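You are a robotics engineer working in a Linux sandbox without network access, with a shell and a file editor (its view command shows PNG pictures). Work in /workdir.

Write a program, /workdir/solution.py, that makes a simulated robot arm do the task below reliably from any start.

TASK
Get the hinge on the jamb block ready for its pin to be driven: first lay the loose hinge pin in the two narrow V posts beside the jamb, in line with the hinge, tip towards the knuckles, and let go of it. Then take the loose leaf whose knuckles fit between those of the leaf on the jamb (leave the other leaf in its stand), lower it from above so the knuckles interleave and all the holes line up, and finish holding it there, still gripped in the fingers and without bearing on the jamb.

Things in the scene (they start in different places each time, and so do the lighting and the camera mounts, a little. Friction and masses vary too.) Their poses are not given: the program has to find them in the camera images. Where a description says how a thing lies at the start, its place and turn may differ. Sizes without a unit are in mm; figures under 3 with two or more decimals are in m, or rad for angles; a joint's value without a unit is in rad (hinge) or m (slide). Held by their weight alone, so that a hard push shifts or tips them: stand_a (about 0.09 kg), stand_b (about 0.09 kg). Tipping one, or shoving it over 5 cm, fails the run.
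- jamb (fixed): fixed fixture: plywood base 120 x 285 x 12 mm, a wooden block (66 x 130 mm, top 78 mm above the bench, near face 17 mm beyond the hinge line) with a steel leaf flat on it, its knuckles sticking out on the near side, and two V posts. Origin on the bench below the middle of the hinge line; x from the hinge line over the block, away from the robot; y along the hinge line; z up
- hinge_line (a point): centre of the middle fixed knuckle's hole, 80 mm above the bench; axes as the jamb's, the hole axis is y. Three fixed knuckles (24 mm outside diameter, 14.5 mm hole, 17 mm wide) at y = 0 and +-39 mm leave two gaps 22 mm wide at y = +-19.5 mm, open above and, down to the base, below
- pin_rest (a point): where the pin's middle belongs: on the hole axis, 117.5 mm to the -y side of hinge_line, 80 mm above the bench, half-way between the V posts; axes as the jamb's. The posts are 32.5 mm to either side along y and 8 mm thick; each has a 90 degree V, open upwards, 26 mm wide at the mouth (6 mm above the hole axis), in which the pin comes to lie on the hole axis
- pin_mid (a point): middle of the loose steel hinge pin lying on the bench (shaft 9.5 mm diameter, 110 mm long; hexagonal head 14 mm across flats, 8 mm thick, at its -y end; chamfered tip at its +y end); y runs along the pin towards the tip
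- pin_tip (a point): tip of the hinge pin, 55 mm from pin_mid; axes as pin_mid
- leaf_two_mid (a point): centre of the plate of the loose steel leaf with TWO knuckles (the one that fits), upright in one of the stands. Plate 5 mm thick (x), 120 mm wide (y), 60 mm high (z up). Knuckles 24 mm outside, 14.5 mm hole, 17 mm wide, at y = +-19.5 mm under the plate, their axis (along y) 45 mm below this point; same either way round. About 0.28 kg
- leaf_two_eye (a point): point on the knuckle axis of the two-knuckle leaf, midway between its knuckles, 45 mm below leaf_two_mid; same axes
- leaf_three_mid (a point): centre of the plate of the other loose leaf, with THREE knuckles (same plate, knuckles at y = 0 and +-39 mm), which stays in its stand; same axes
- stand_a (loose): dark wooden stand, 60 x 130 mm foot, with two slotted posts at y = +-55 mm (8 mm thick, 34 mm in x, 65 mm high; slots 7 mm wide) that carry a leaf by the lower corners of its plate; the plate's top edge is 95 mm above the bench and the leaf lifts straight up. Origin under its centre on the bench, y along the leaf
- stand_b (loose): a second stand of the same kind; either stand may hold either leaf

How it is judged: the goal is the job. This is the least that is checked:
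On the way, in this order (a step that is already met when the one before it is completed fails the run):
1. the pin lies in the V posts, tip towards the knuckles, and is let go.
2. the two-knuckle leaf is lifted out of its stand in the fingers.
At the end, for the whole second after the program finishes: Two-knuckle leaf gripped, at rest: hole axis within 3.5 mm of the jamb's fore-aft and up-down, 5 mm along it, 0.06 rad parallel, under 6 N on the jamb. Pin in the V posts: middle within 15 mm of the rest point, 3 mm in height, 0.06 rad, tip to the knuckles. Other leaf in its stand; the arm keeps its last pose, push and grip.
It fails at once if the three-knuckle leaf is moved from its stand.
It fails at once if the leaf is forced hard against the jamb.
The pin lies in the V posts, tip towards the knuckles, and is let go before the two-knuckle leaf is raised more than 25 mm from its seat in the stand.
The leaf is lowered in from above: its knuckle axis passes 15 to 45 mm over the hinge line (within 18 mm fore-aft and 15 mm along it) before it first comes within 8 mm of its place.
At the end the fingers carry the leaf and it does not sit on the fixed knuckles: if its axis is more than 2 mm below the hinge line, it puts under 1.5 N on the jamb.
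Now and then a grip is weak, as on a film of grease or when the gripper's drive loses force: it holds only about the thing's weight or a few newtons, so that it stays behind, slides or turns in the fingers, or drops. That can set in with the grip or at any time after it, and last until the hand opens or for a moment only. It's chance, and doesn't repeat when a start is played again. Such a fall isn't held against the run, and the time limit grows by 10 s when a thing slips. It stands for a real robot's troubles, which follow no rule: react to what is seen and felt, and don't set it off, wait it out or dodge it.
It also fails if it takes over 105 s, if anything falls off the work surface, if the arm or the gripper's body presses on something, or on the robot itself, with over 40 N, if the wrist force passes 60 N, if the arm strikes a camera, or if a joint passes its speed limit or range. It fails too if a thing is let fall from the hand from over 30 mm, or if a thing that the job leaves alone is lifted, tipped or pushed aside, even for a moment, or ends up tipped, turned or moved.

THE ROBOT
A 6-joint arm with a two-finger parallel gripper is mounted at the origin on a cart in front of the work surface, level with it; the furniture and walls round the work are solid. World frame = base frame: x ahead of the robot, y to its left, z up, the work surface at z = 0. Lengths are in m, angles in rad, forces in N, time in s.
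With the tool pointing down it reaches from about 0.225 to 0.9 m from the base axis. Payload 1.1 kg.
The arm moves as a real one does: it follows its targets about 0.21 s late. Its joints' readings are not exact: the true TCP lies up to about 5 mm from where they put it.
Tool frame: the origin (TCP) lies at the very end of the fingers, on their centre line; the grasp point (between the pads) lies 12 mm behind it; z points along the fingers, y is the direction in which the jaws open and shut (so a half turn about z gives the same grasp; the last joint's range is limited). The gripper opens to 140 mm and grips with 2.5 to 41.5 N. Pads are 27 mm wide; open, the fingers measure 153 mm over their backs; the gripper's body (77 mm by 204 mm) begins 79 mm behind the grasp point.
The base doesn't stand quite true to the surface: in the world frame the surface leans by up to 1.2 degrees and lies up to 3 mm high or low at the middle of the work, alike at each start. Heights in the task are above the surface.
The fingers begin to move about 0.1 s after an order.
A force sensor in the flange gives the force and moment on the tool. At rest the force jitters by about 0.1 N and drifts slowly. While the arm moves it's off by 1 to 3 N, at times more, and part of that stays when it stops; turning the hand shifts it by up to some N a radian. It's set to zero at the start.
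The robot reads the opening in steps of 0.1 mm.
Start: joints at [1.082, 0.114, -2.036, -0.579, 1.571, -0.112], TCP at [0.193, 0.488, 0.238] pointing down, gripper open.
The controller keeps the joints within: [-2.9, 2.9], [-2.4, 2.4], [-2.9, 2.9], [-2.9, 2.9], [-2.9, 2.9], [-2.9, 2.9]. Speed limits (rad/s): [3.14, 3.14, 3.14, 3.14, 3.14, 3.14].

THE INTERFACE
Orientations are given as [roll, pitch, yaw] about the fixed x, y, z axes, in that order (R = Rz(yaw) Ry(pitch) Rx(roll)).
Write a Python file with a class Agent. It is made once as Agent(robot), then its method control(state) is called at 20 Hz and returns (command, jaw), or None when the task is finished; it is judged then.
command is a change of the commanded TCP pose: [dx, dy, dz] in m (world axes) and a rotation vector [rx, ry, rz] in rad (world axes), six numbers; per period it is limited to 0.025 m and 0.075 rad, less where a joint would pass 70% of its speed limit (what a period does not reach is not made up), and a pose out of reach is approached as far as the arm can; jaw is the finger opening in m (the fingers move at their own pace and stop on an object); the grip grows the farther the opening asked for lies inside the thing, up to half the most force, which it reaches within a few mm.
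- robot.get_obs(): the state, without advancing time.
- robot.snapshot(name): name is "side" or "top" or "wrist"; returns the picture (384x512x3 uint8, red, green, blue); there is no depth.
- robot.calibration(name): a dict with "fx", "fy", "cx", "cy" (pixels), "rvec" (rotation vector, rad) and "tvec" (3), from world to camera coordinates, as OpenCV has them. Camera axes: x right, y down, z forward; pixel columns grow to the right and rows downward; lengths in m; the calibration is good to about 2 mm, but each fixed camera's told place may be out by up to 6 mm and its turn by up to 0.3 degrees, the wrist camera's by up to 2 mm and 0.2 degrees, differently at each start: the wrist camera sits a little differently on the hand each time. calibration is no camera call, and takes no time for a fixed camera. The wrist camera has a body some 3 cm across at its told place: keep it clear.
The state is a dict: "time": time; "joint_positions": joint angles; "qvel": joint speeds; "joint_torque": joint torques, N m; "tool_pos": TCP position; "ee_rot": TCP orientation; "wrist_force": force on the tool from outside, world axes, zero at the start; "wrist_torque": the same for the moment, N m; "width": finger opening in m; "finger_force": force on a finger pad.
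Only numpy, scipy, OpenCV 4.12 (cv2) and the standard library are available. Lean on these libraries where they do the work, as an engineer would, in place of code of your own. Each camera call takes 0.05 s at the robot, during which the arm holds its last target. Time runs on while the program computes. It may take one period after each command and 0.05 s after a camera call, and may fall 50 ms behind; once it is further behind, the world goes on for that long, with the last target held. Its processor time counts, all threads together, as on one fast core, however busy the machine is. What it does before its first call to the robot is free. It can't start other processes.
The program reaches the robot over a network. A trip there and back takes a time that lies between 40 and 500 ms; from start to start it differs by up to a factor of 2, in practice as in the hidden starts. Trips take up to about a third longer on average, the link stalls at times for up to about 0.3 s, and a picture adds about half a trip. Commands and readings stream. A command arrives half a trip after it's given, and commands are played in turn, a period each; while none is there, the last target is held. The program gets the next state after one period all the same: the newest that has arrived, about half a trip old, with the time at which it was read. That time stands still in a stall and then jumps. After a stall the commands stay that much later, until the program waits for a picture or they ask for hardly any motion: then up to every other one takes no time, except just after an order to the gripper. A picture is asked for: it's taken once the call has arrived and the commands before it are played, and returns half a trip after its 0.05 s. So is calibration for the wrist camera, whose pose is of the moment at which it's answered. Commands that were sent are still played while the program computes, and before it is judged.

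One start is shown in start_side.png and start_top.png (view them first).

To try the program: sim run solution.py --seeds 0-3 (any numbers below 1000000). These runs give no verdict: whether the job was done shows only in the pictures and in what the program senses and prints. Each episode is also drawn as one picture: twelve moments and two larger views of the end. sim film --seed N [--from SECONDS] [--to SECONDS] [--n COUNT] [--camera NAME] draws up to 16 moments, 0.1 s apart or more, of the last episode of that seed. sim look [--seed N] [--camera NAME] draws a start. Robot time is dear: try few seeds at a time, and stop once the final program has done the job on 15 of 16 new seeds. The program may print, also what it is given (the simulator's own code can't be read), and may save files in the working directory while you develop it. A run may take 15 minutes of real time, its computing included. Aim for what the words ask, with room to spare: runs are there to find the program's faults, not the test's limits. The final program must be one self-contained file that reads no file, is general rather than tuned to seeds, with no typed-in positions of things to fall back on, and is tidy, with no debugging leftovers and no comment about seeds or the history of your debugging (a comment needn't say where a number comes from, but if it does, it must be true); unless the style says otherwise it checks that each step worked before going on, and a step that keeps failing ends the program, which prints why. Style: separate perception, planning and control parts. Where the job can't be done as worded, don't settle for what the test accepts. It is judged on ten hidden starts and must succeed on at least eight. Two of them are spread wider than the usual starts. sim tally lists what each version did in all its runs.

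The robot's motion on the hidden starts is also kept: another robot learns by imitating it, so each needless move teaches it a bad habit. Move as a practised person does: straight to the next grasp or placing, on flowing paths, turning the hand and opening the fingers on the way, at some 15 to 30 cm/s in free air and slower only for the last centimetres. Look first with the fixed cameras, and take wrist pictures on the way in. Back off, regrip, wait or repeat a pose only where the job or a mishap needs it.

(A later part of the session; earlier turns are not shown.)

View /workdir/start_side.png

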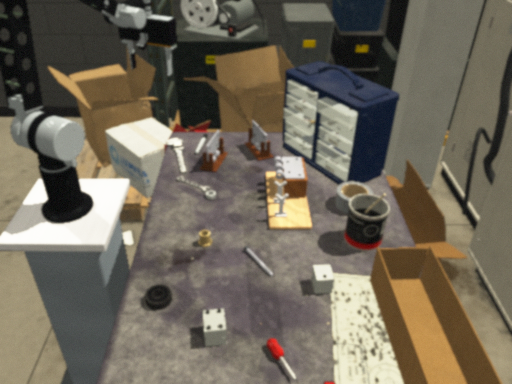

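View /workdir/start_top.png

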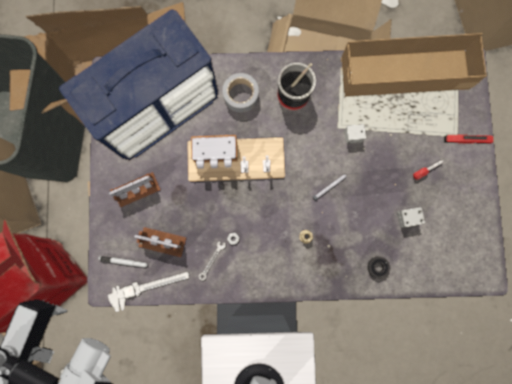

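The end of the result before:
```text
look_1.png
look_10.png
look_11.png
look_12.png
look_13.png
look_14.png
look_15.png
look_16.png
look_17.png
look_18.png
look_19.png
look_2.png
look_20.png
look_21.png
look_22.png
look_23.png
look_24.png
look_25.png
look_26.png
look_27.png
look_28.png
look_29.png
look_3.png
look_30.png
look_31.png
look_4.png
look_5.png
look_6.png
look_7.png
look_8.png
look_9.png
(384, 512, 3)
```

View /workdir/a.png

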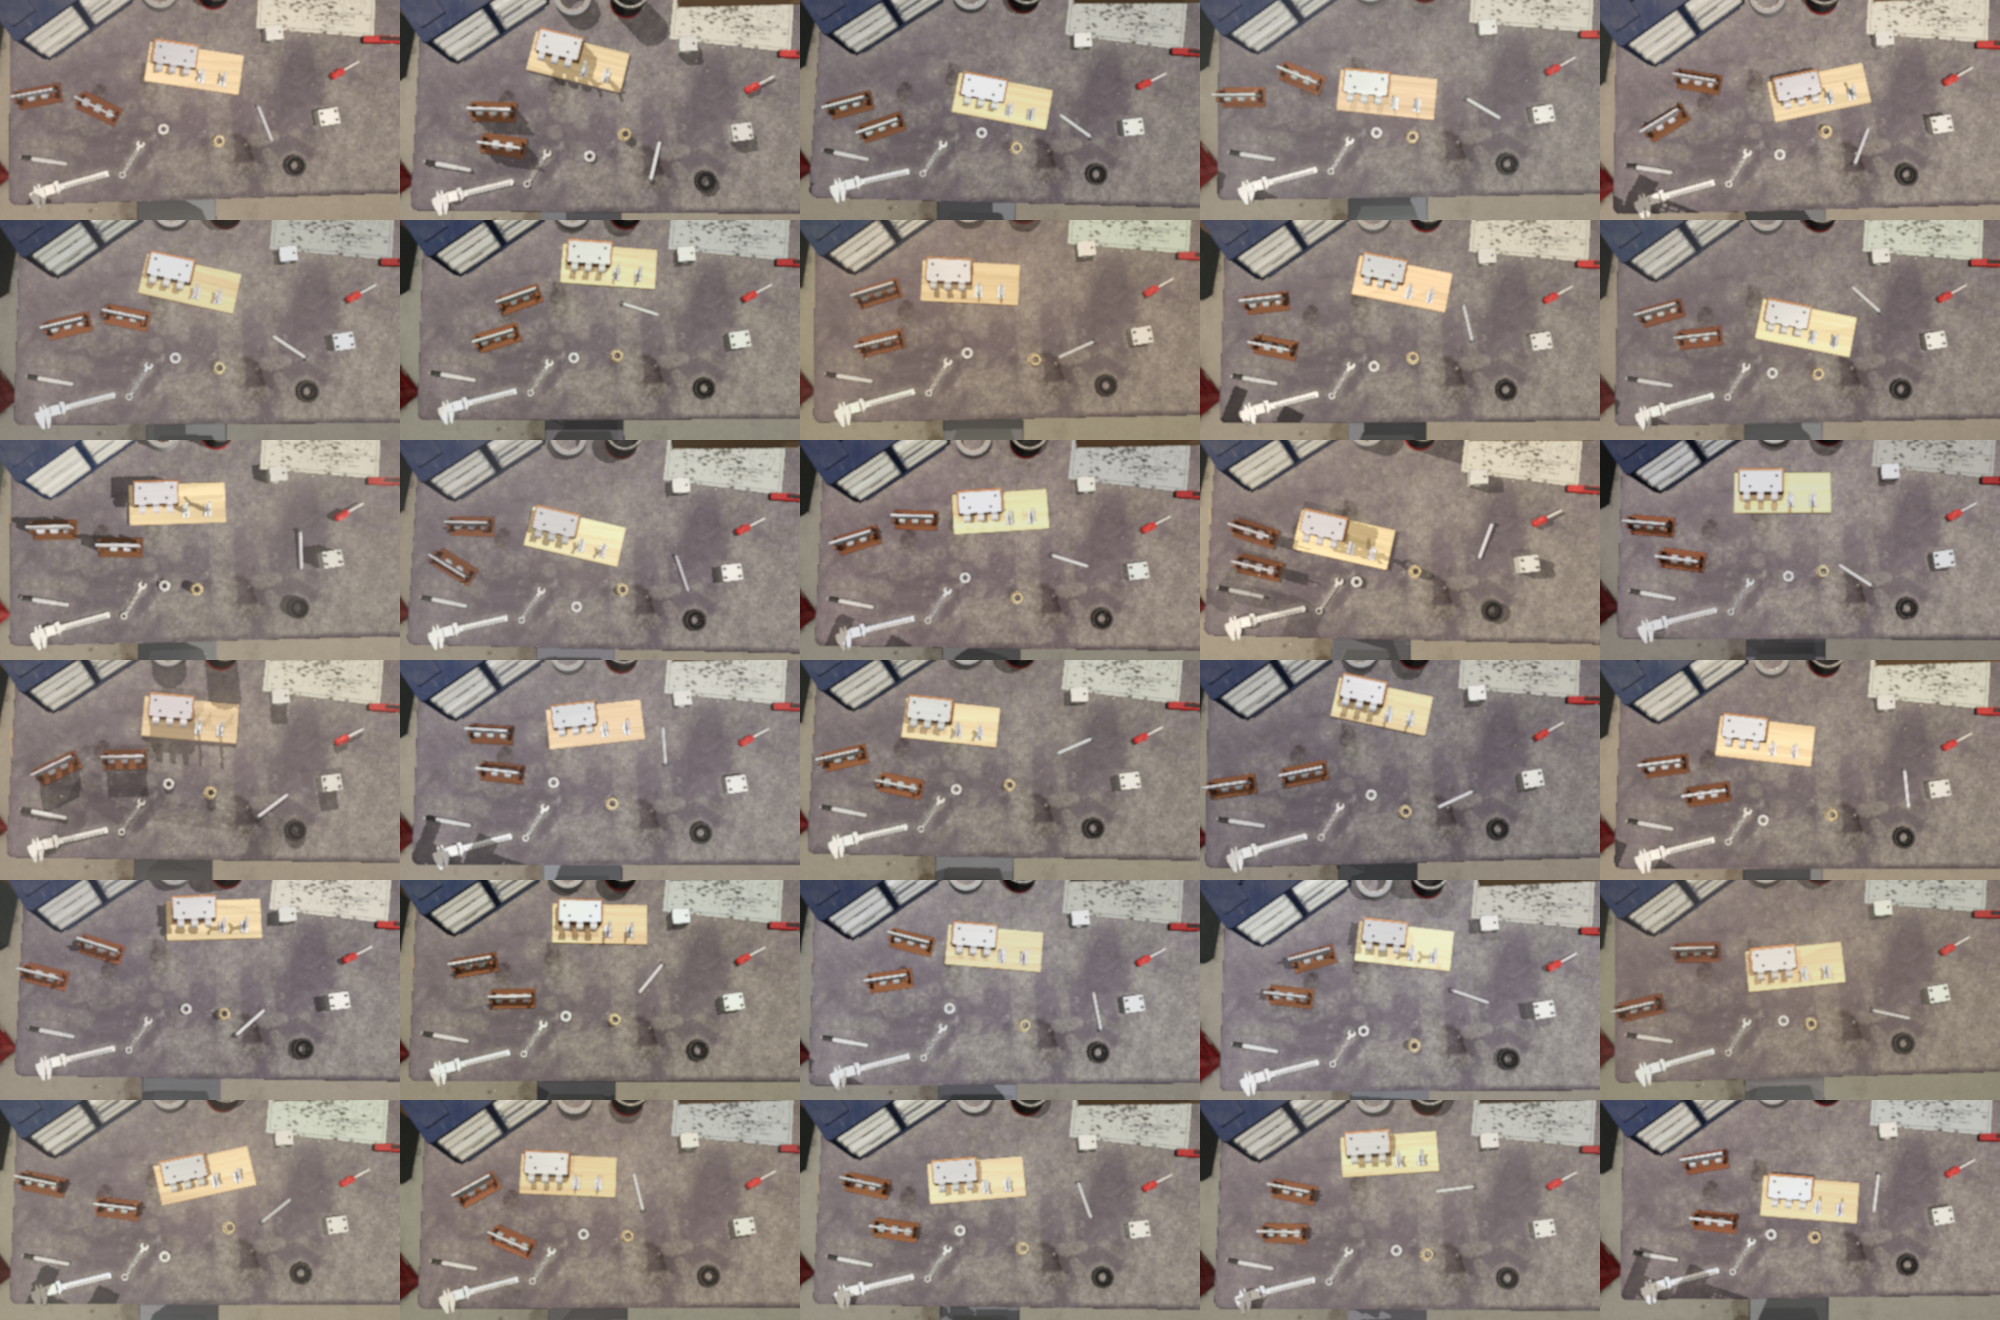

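```bash
cd /workdir; cat > v2.py <<'E'
import pickle,glob,cv2,numpy as np
from scipy.spatial.transform import Rotation as R
fs=sorted(glob.glob('data/g_*.pkl'))
def back(c,uv,z):
    Rm=R.from_rotvec(c['rvec']).as_matrix();p=-Rm.T@c['tvec']
    d=Rm.T@np.array([(uv[0]-c['cx'])/c['fx'],(uv[1]-c['cy'])/c['fy'],1]);return p+d*(z-p[2])/d[2]
d=pickle.load(open(fs[0],'rb'));c=d['top_cal']
f=lambda u,v:((u+.5)/4-.5+70,(v+.5)/4-.5+90)
for n,u,v,z in [('pinhead',1255,395,.006),('pintip',1213,542,.006),('hinge',829,352,.08),('k+',775,355,.08),('k-',884,350,.08),('s2a',372,236,.095),('s2b',545,240,.095),('s3a',182,508,.095),('s3b',348,459,.095),('b1',708,252,.012),('b2',1090,232,.012),('b3',1102,393,.012),('b4',717,413,.012)]:
    print(n,back(c,f(u,v),z))
out=[]
for s in range(10,40,3):
    im=cv2.imread(f'looks/top_{s}.png')
    h=cv2.cvtColor(im,cv2.COLOR_BGR2HSV)
    out.append(np.hstack([im[60:310],np.dstack([h[60:310,:,1]]*3),np.dstack([np.clip(h[60:310,:,0].astype(int)*6,0,255).astype(np.uint8)]*3)]))
cv2.imwrite('a.png',np.vstack(out[:5]))
E
python3 v2.py
```

View /workdir/a.png

```text
pinhead [ 0.53131963 -0.39358313  0.006     ]
pintip [ 0.42325396 -0.3590124   0.006     ]
hinge [ 0.55964848 -0.07644869  0.08      ]
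k+ [ 0.55806215 -0.03838154  0.08      ]
k- [ 0.56051546 -0.11518203  0.08      ]
s2a [0.64453995 0.24369106 0.095     ]
s2b [0.63985561 0.12191708 0.095     ]
s3a [0.45526859 0.37560058 0.095     ]
s3b [0.48784896 0.25991525 0.095     ]
b1 [0.64330165 0.00990704 0.012     ]
b2 [ 0.65404584 -0.27419371  0.012     ]
b3 [ 0.53385254 -0.27966457  0.012     ]
b4 [0.5229428 0.0046113 0.012    ]
```

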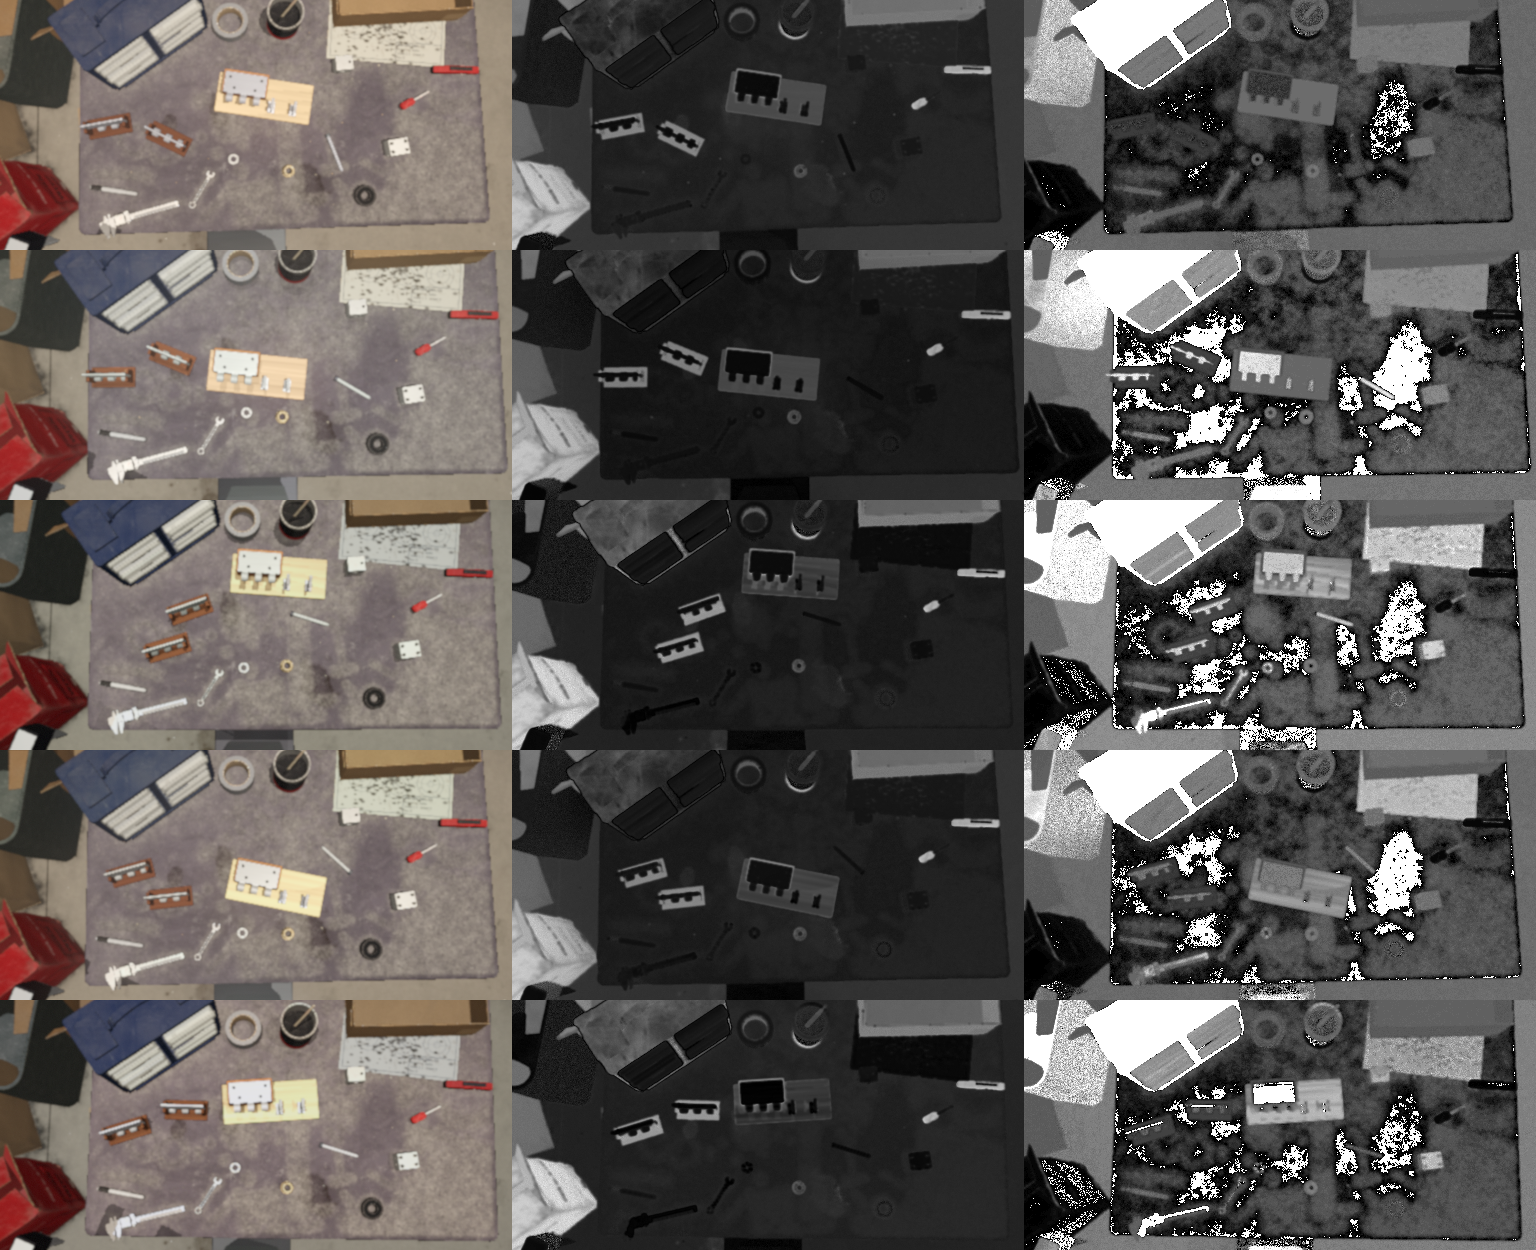

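```bash
cd /workdir; cat > scout.py <<'E'
import numpy as np, cv2, pickle, time, os
from scipy.spatial.transform import Rotation as R
def down(y): return R.from_euler('xyz',[np.pi,0,y])
class Agent:
    def __init__(s, robot):
        s.r=robot; s.st=robot.get_obs(); s.p=s.st['tool_pos'].copy(); s.R=R.from_euler('xyz',s.st['ee_rot']); s.yaw=s.st['ee_rot'][2]
        s.jaw=.14; s.log=[]; s.pics=[]; s.g=s.run()
    def move(s,p,yaw,v=.25):
        p=np.array(p,float);p0=s.p.copy();y0=s.yaw
        n=int(max(np.linalg.norm(p-p0)/v*1.5,abs(yaw-y0)/.8,.6)/.05)
        for i in range(1,n+1):
            t=i/n;u=t*t*(3-2*t)
            q=p0+(p-p0)*u;Rn=down(y0+(yaw-y0)*u)
            c=np.r_[q-s.p,(Rn*s.R.inv()).as_rotvec()];s.p=q;s.R=Rn
            yield c
        s.yaw=yaw
    def wait(s,n):
        for i in range(n): yield np.zeros(6)
    def pic(s,name,cams=('wrist',)):
        for c in cams:
            t0=s.r.get_obs()['time'];im=s.r.snapshot(c);t1=s.r.get_obs()['time'];cal=s.r.calibration(c);o=s.r.get_obs()
            print(name,c,t0,t1,o['time'],np.round((o['tool_pos']-s.p)*1e3,2),o['width'],o['wrist_force'].round(2))
            s.pics.append(dict(name=name,cam=c,im=im,cal=cal,obs=o))
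    def run(s):
        s.pic('start',('top','side','wrist'))
        s.jaw=.05
        yield from s.move([.64,.183,.17],np.pi/2); yield from s.wait(8); s.pic('leaf')
        yield from s.move([.64,.183,.12],np.pi/2); yield from s.wait(8); s.pic('leaf2')
        yield from s.move([.56,-.076,.2],np.pi/2); yield from s.wait(8); s.pic('jambhi')
        s.jaw=.005
        yield from s.move([.56,-.076,.14],np.pi/2); yield from s.wait(8); s.pic('jamb')
        s.jaw=.0095
        yield from s.move([.565,-.194,.12],np.pi/2); yield from s.wait(8); s.pic('posts',('wrist','top','side'))
        s.jaw=.04
        yield from s.move([.477,-.376,.1],-.31); yield from s.wait(8); s.pic('pin')
        yield from s.move([.477,-.376,.04],-.31); yield from s.wait(8); s.pic('pin2')
        s.jaw=.0095
        yield from s.move([.477,-.376,.12],-.31)
        yield from s.move([.565,-.194,.12],-np.pi/2); yield from s.wait(8); s.pic('posts-')
        s.jaw=.005
        yield from s.move([.56,-.076,.16],-np.pi/2); yield from s.wait(8); s.pic('jamb-',('wrist','top','side'))
        pickle.dump(dict(log=s.log,pics=s.pics),open('data/scout.pkl','wb'))
    def control(s,st):
        s.st=st
        c=next(s.g,None)
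        s.log.append((st,s.p.copy(),s.yaw,s.jaw))
        return None if c is None else (c,s.jaw)
E
sim run scout.py --seeds 0; python3 -c "
import pickle,cv2,numpy as np
d=pickle.load(open('data/scout.pkl','rb'))
im=[p['im'][...,::-1] for p in d['pics'][3:]]
im+= [im[0]*0]*(16-len(im))
cv2.imwrite('a.png',np.vstack([np.hstack(im[i:i+4]) for i in range(0,16,4)]))"
```

View /workdir/a.png

```text
seed 0: ran (27.94 s)
  peaks (forces smoothed over 0.04 s; joint_speed as a share of its limit): {'wrist_N': 0.89, 'joint_speed': 0.48}
  printed:
    start top 0.0 0.325 0.325 [-0.   -0.01  0.  ] 0.13968 [-0.04  0.07  0.05]
    start side 0.325 0.8333 0.8333 [-0.01 -0.01 -0.01] 0.13968 [ 0.02 -0.08  0.1 ]
    start wrist 0.8333 1.2583 1.575 [-0.   -0.01 -0.  ] 0.13968 [0.18 0.05 0.04]
    leaf wrist 5.225 5.7167 6.0083 [0.33 0.71 0.75] 0.049968 [-3.74  0.33 -0.31]
    leaf2 wrist 6.975 7.5 7.75 [0.39 0.69 0.83] 0.049968 [-3.13  0.43 -0.25]
    jambhi wrist 9.8 10.2917 10.5833 [0.37 0.75 0.7 ] 0.049968 [-3.38  0.4  -0.15]
    jamb wrist 11.525 11.9833 12.3083 [0.39 0.66 0.83] 0.00504 [-3.35  0.2  -0.06]
    posts wrist 13.4083 13.875 14.1583 [0.4  0.88 0.78] 0.009504 [-3.54  0.6  -0.15]
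    posts top 14.1583 14.6833 14.6833 [0.35 0.67 0.73] 0.009504 [-3.79  0.57 -0.25]
    posts side 14.6833 15.1417 15.1417 [0.35 0.66 0.73] 0.009504 [-3.77  0.57 -0.31]
    pin wrist 17.8833 18.375 18.7167 [0.39 0.65 0.75] 0.040032 [ 7.22 -9.46  0.01]
    pin2 wrist 19.6667 20.1833 20.4583 [0.38 0.63 0.83] 0.040032 [ 7.06 -9.53  0.1 ]
    posts- wrist 22.925 23.4 23.6667 [0.22 0.45 0.74] 0.009504 [ -0.51 -17.67  -0.31]
    jamb- wrist 24.7417 25.3 25.575 [0.31 0.39 0.61] 0.00504 [ -0.1  -17.49  -0.2 ]
    jamb- top 25.575 26.0667 26.0667 [0.35 0.64 0.73] 0.00504 [ -0.1  -17.6    0.24]
    jamb- side 26.0667 26.5 26.5 [0.35 0.66 0.73] 0.00504 [ -0.2  -17.52   0.2 ]
seed 0 drawn, picture: /workdir/pics/film_5_0.png
1 run
```

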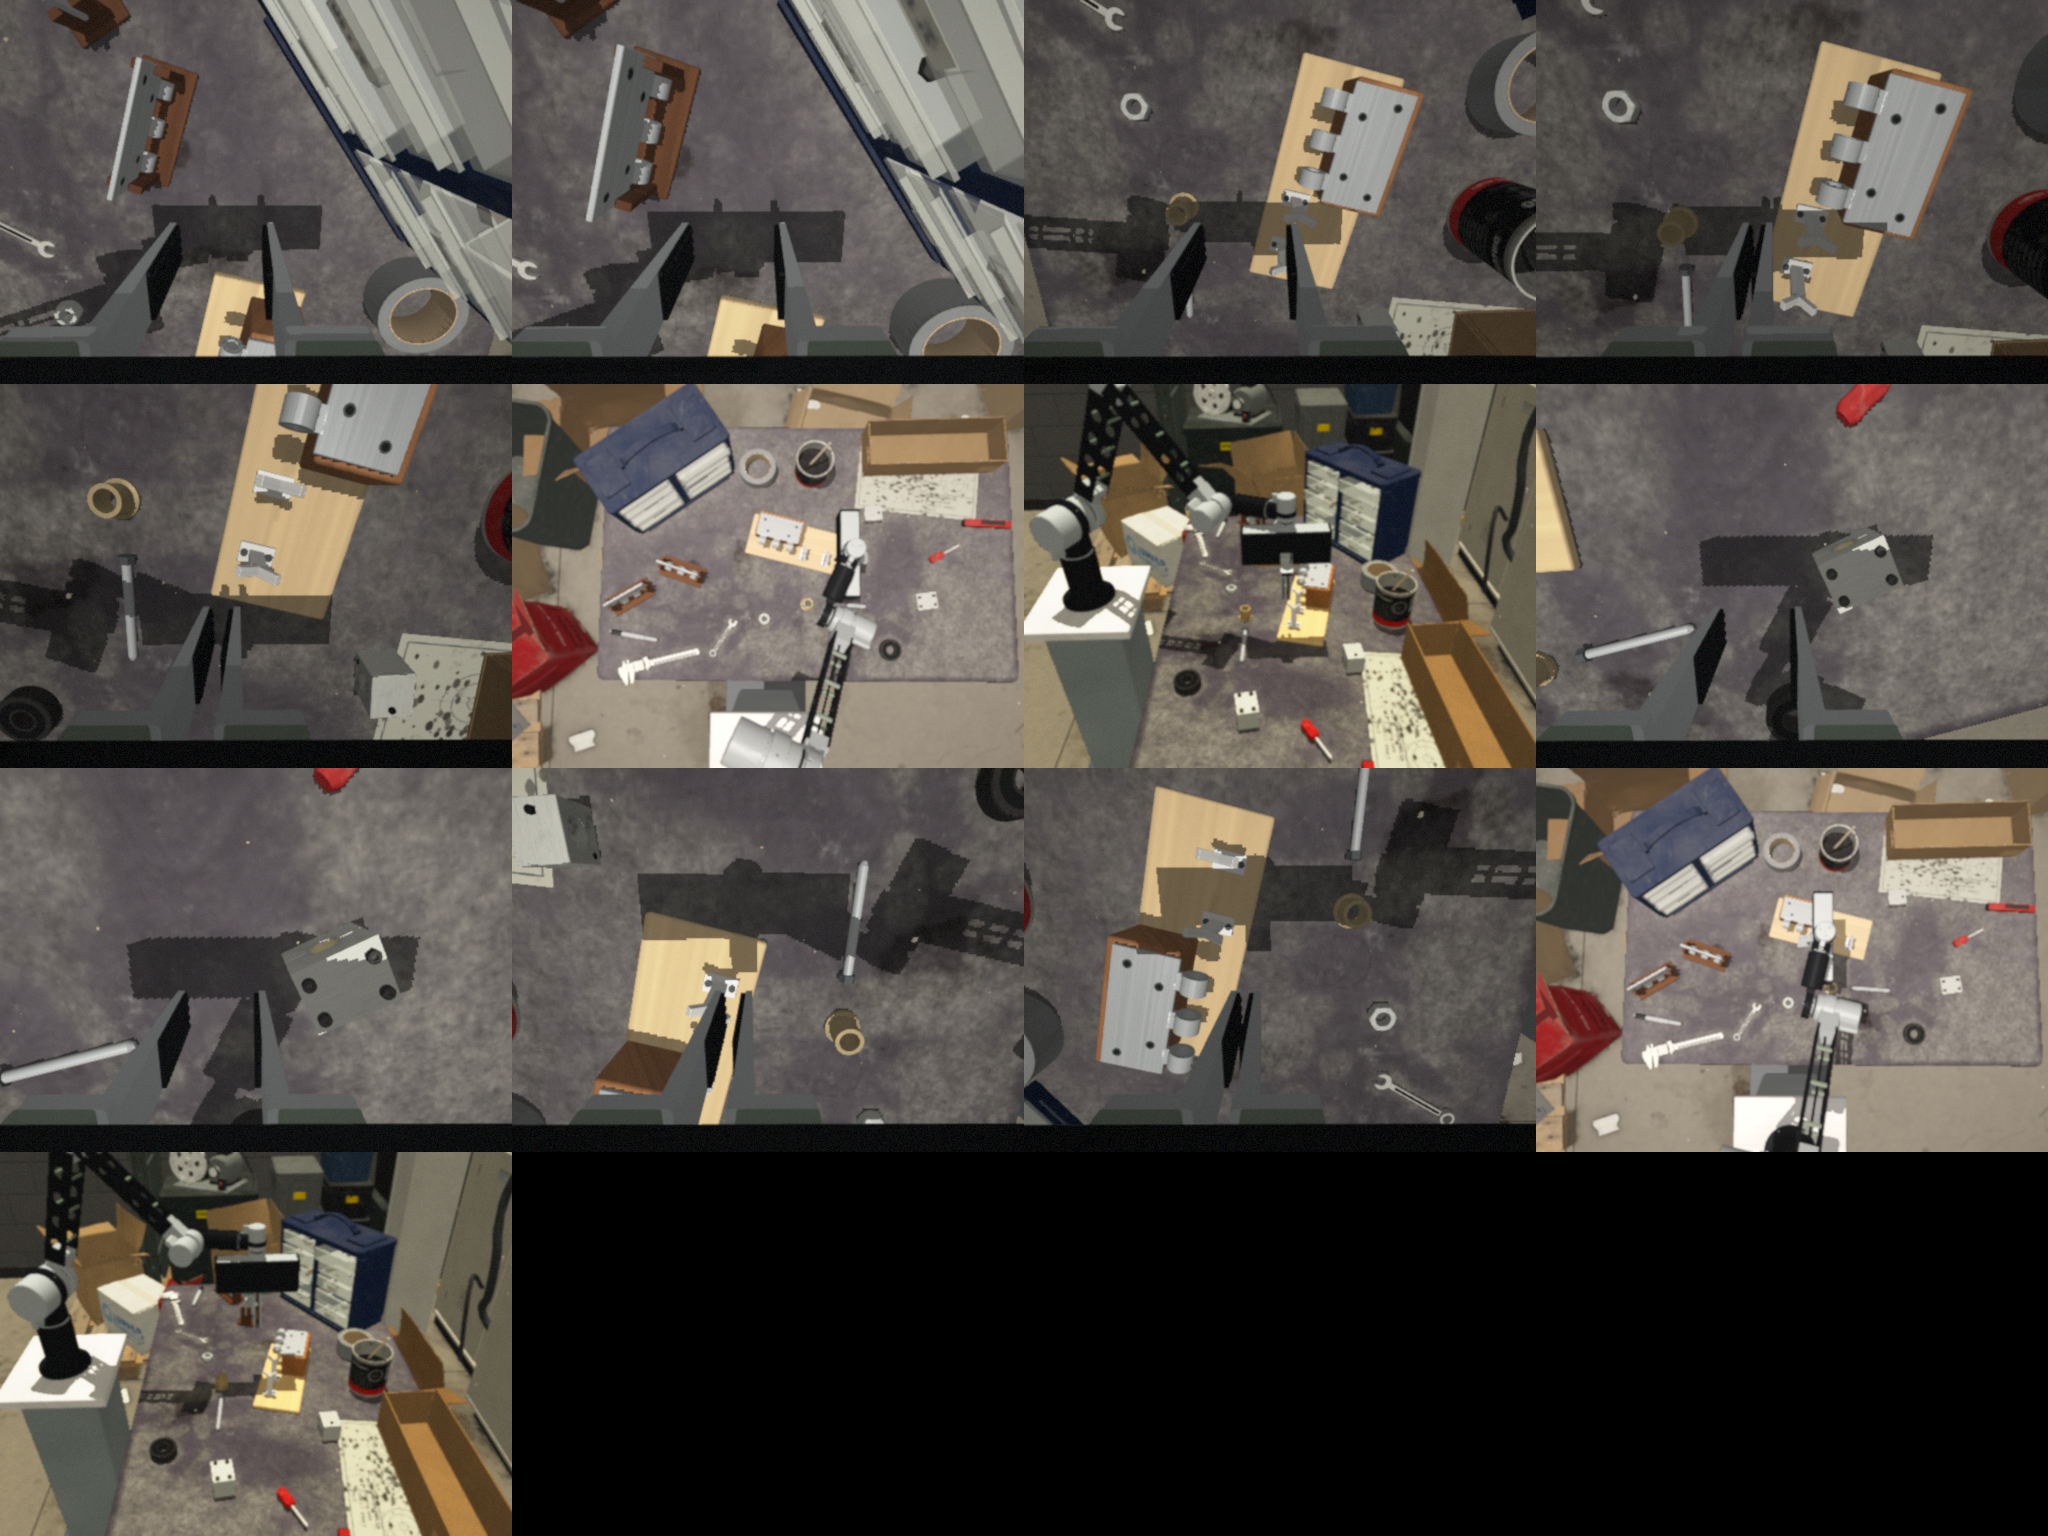

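```bash
cd /workdir; python3 -c "
import pickle,cv2,numpy as np
d=pickle.load(open('data/scout.pkl','rb'))
P={(p['name'],p['cam']):p['im'][...,::-1] for p in d['pics']}
z=lambda im,x,y,w,h:cv2.resize(im[y:y+h,x:x+w],None,fx=4,fy=4,interpolation=cv2.INTER_CUBIC)
g=lambda im:(255*(im/255.)**.7).astype(np.uint8)
cv2.imwrite('a.png',g(np.vstack([np.hstack([z(P['jamb','wrist'],200,35,250,290),z(P['leaf2','wrist'],50,35,250,290)]),np.hstack([z(P['posts','wrist'],100,60,250,230),z(P['pin','wrist'],30,130,250,230)])])))
np.set_printoptions(precision=2,suppress=True,linewidth=200)
for st,p,y,j in d['log'][:130:2]: print('%.3f'%st['time'],p*1e3,st['tool_pos']*1e3,'%.3f'%y,st['ee_rot'],st['wrist_force'],st['wrist_torque'],'%.1f'%(st['width']*1e3))
"
```

View /workdir/a.png

View /workdir/pics/film_5_0.png

```text
0.000 [193.12 487.27 237.68] [192.8  487.48 237.73] 1.194 [-3.14  0.    1.19] [0. 0. 0.] [-0. -0.  0.] 139.7
1.675 [195.57 485.6  237.31] [192.79 487.49 237.73] 1.194 [-3.14  0.    1.19] [-0.02 -0.05  0.06] [-0.  0. -0.] 139.7
1.783 [200.33 482.36 236.59] [192.8  487.48 237.72] 1.194 [-3.14  0.    1.19] [-0.25 -0.04 -0.12] [ 0.01 -0.01  0.  ] 139.7
1.850 [207.25 477.65 235.54] [192.8  487.48 237.72] 1.194 [-3.14  0.    1.19] [ 0.23  0.26 -0.08] [ 0.   -0.01 -0.01] 139.7
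1.933 [216.15 471.59 234.19] [192.8  487.48 237.73] 1.194 [-3.14  0.    1.19] [0.16 0.04 0.04] [-0.01 -0.01  0.  ] 139.7
2.067 [226.89 464.27 232.56] [193.44 487.66 238.26] 1.194 [ 3.14 -0.    1.2 ] [-0.23  0.04 -0.59] [ 0.02  0.02 -0.02] 122.8
2.133 [239.31 455.82 230.68] [194.75 486.93 238.23] 1.194 [ 3.14 -0.    1.2 ] [-0.66  0.6  -0.53] [ 0.02  0.03 -0.02] 109.0
2.233 [253.26 446.32 228.57] [198.39 484.47 237.65] 1.194 [ 3.14 -0.    1.2 ] [-1.23  0.86 -0.17] [ 0.03  0.04 -0.  ] 87.3
2.350 [268.57 435.9  226.25] [205.33 479.84 236.6 ] 1.194 [ 3.14 -0.    1.21] [-0.5   0.15 -0.73] [-0.    0.01  0.  ] 61.9
2.433 [285.1  424.64 223.75] [211.97 475.41 235.61] 1.194 [ 3.14 -0.    1.21] [-0.69  0.68 -0.34] [0.03 0.04 0.02] 52.1
2.533 [302.68 412.67 221.09] [221.64 468.93 234.19] 1.194 [ 3.14 -0.    1.22] [-2.36  0.34  0.38] [ 0.03  0.05 -0.  ] 50.3
2.667 [321.15 400.09 218.29] [237.09 458.52 231.87] 1.194 [ 3.14 -0.    1.23] [-1.06  0.75 -0.37] [0.01 0.04 0.01] 50.0
2.783 [340.38 387.01 215.38] [250.93 449.01 229.71] 1.194 [ 3.14 -0.    1.24] [ 0.06  0.53 -1.31] [0.   0.03 0.  ] 50.0
2.883 [360.18 373.52 212.38] [261.37 441.92 228.3 ] 1.194 [ 3.14 -0.    1.25] [-0.9   0.08 -0.02] [0.04 0.04 0.01] 50.0
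2.933 [380.42 359.74 209.31] [267.63 437.72 227.66] 1.194 [ 3.14 -0.    1.26] [-0.77  1.27 -0.02] [ 0.03  0.04 -0.01] 50.0
3.067 [400.93 345.77 206.21] [287.6  424.38 225.31] 1.194 [ 3.14 -0.    1.27] [-1.05  0.88  0.1 ] [0.01 0.03 0.01] 50.0
3.183 [421.56 331.73 203.08] [307.63 410.84 222.28] 1.194 [ 3.14 -0.    1.29] [-1.58 -0.08 -0.46] [ 0.    0.05 -0.01] 50.0
3.258 [442.15 317.71 199.96] [321.34 401.55 220.21] 1.194 [ 3.14 -0.    1.3 ] [-0.85  0.99  0.16] [ 0.03  0.05 -0.01] 50.0
3.358 [462.54 303.82 196.87] [339.78 388.17 216.62] 1.194 [ 3.14 -0.    1.32] [-2.06 -0.68 -0.62] [-0.01  0.07  0.03] 50.0
3.475 [482.59 290.18 193.84] [362.4  372.38 212.77] 1.194 [ 3.14 -0.    1.34] [-1.8   0.67 -0.59] [0.03 0.07 0.01] 50.0
3.533 [502.12 276.88 190.88] [374.1  364.47 211.04] 1.194 [ 3.14 -0.    1.35] [-1.22  0.85 -1.43] [ 0.04  0.08 -0.  ] 50.0
3.675 [520.99 264.03 188.02] [402.89 344.92 206.74] 1.194 [ 3.14 -0.    1.37] [-2.96  0.33 -0.21] [0.02 0.08 0.01] 50.0
3.733 [539.04 251.74 185.29] [414.83 336.79 204.93] 1.194 [ 3.14 -0.    1.38] [-2.08  0.65 -0.32] [0.04 0.08 0.01] 50.0
3.858 [556.11 240.12 182.7 ] [440.38 319.38 201.07] 1.194 [ 3.14 -0.    1.4 ] [-2.09  0.38 -0.22] [0.01 0.08 0.  ] 50.0
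3.967 [572.05 229.26 180.29] [462.32 304.41 197.75] 1.194 [-3.14 -0.    1.42] [-2.67  0.44 -0.83] [0.03 0.08 0.01] 50.0
4.067 [586.7  219.29 178.07] [482.2  290.82 194.74] 1.194 [-3.14 -0.    1.44] [-2.57  0.03  0.97] [0.01 0.1  0.02] 50.0
4.150 [599.9  210.3  176.07] [498.39 279.74 192.27] 1.194 [-3.14 -0.    1.45] [-2.51  0.17 -0.49] [ 0.03  0.09 -0.01] 50.0
4.208 [611.5  202.4  174.32] [509.56 272.2  190.65] 1.194 [ 3.14 -0.    1.46] [-1.7   0.2   0.03] [0.02 0.07 0.01] 50.0
4.375 [621.35 195.7  172.83] [540.17 251.65 186.35] 1.194 [ 3.14 -0.    1.49] [-3.61  1.32  0.1 ] [0.02 0.11 0.  ] 50.0
4.425 [629.27 190.3  171.62] [548.7  245.75 185.01] 1.194 [ 3.14 -0.    1.49] [-3.44  0.49 -0.24] [ 0.    0.09 -0.02] 50.0
4.567 [635.13 186.32 170.74] [571.42 230.11 181.51] 1.194 [ 3.14 -0.    1.51] [-2.56  0.48 -0.72] [-0.    0.1   0.01] 50.0
4.600 [638.76 183.85 170.19] [576.41 226.68 180.74] 1.194 [ 3.14 -0.    1.52] [-2.75  0.72 -0.15] [0.01 0.11 0.01] 50.0
4.700 [640. 183. 170.] [590.44 216.98 178.55] 1.194 [ 3.14 -0.    1.53] [-3.51 -0.29  0.35] [ 0.02  0.12 -0.  ] 50.0
4.883 [640. 183. 170.] [612.36 202.27 175.15] 1.571 [ 3.14 -0.    1.55] [-3.08 -0.1   0.17] [ 0.02  0.11 -0.01] 50.0
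4.933 [640. 183. 170.] [617.38 199.   174.37] 1.571 [ 3.14 -0.    1.55] [-2.94  1.11 -0.22] [0.01 0.1  0.01] 50.0
5.025 [640. 183. 170.] [625.25 193.82 173.07] 1.571 [ 3.14 -0.    1.56] [-3.38  0.08 -0.24] [0.   0.13 0.  ] 50.0
5.175 [640. 183. 170.] [634.34 187.74 171.61] 1.571 [ 3.14 -0.    1.57] [-4.14 -0.77 -0.18] [-0.01  0.13  0.01] 50.0
6.075 [640.   183.   165.64] [640.33 183.69 170.75] 1.571 [ 3.14 -0.    1.57] [-3.74  0.22 -0.26] [0.01 0.14 0.01] 50.0
6.167 [640.   183.   154.97] [640.35 183.68 170.74] 1.571 [ 3.14 -0.    1.57] [-3.85  0.37 -0.28] [0.   0.13 0.01] 50.0
6.225 [640.  183.  141.6] [640.35 183.68 170.74] 1.571 [ 3.14 -0.    1.57] [-3.72  0.27 -0.58] [-0.    0.13 -0.01] 50.0
6.383 [640.   183.   129.13] [640.34 183.68 170.73] 1.571 [ 3.14 -0.    1.57] [-3.67  0.34 -0.46] [0.02 0.13 0.02] 50.0
6.483 [640.   183.   121.16] [640.36 183.67 170.2 ] 1.571 [-3.14 -0.    1.57] [-4.1   0.23 -0.11] [0.02 0.15 0.  ] 50.0
6.567 [640. 183. 120.] [641.35 183.86 168.19] 1.571 [ 3.14 -0.    1.57] [-4.15 -0.23  0.27] [0.02 0.11 0.01] 50.0
6.683 [640. 183. 120.] [641.26 183.85 158.51] 1.571 [ 3.14 -0.    1.57] [-2.66  0.21  0.64] [0.02 0.12 0.  ] 50.0
6.783 [640. 183. 120.] [640.64 183.72 146.27] 1.571 [ 3.14 -0.    1.57] [-4.13 -0.37  0.02] [-0.01  0.15  0.02] 50.0
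6.867 [640. 183. 120.] [640.19 183.64 136.13] 1.571 [-3.14 -0.    1.57] [-3.72  0.7   0.54] [ 0.03  0.14 -0.01] 50.0
6.975 [639.78 182.3  120.22] [639.8  183.55 126.52] 1.571 [-3.14 -0.    1.57] [-3.71  0.29 -0.09] [ 0.01  0.14 -0.  ] 50.0
7.850 [638.14 176.97 121.86] [640.37 183.67 120.77] 1.571 [ 3.14 -0.    1.57] [-3.05  0.36 -0.18] [0.   0.1  0.01] 50.0
7.950 [635.05 166.96 124.95] [640.37 183.67 120.77] 1.571 [ 3.14 -0.    1.57] [-2.87  0.49 -0.14] [ 0.01  0.1  -0.  ] 50.0
7.992 [630.73 152.98 129.27] [640.36 183.68 120.76] 1.571 [ 3.14 -0.    1.57] [-2.98  0.29 -0.16] [ 0.01  0.12 -0.  ] 50.0
8.133 [625.39 135.71 134.61] [640.31 183.59 120.7 ] 1.571 [ 3.14 -0.    1.57] [-2.9   0.45 -0.2 ] [0.02 0.12 0.01] 50.0
8.250 [619.26 115.85 140.74] [639.33 181.48 120.15] 1.571 [-3.14 -0.    1.57] [-3.47  0.12 -0.01] [0.03 0.13 0.  ] 50.0
8.350 [612.54  94.09 147.46] [637.58 176.01 121.76] 1.571 [-3.14 -0.    1.57] [-3.78 -0.07 -0.03] [0.03 0.12 0.01] 50.0
8.433 [605.44  71.11 154.56] [635.42 168.4  124.58] 1.571 [-3.14 -0.    1.57] [-3.86  0.05 -0.28] [ 0.04  0.1  -0.  ] 50.0
8.525 [598.18  47.62 161.82] [632.31 157.42 128.53] 1.571 [-3.14 -0.    1.57] [-3.7   1.15 -0.93] [ 0.02  0.11 -0.  ] 50.0
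8.617 [590.98  24.29 169.02] [628.5  144.1  132.99] 1.571 [ 3.14 -0.    1.57] [-3.3  -0.56 -0.88] [0.04 0.11 0.01] 50.0
8.725 [584.04   1.84 175.96] [623.7  126.84 138.8 ] 1.571 [ 3.14 -0.    1.57] [-2.51  0.74  0.4 ] [0.02 0.1  0.01] 50.0
8.792 [577.59 -19.06 182.41] [620.11 115.26 142.3 ] 1.571 [ 3.14 -0.    1.57] [-2.63  0.85 -0.5 ] [ 0.05  0.1  -0.  ] 50.0
8.933 [571.83 -37.72 188.17] [611.21  86.44 151.02] 1.571 [ 3.14 -0.    1.57] [-5.13  0.48 -0.14] [ 0.02  0.13 -0.01] 50.0
9.050 [566.97 -53.43 193.03] [603.28  60.21 159.26] 1.571 [ 3.14 -0.    1.57] [-4.42 -0.28 -0.2 ] [0.03 0.13 0.01] 50.0
9.142 [563.24 -65.51 196.76] [596.89  39.33 165.82] 1.571 [ 3.14 -0.    1.57] [-2.69  0.26  0.25] [-0.01  0.11  0.01] 50.0
9.250 [560.85 -73.26 199.15] [589.57  15.72 173.15] 1.571 [ 3.14 -0.    1.57] [-3.23  0.2  -0.03] [0.02 0.11 0.  ] 50.0
9.350 [560. -76. 200.] [583.    -5.26 179.6 ] 1.571 [ 3.14 -0.    1.57] [-2.68  0.24 -0.76] [0.01 0.09 0.01] 50.0
9.442 [560. -76. 200.] [577.38 -23.21 185.18] 1.571 [ 3.14 -0.    1.57] [-3.79  0.87  0.8 ] [-0.    0.12 -0.01] 50.0
9.550 [560. -76. 200.] [571.48 -41.89 190.98] 1.571 [ 3.14 -0.    1.57] [-3.53  0.22 -0.57] [0.   0.14 0.01] 50.0
```

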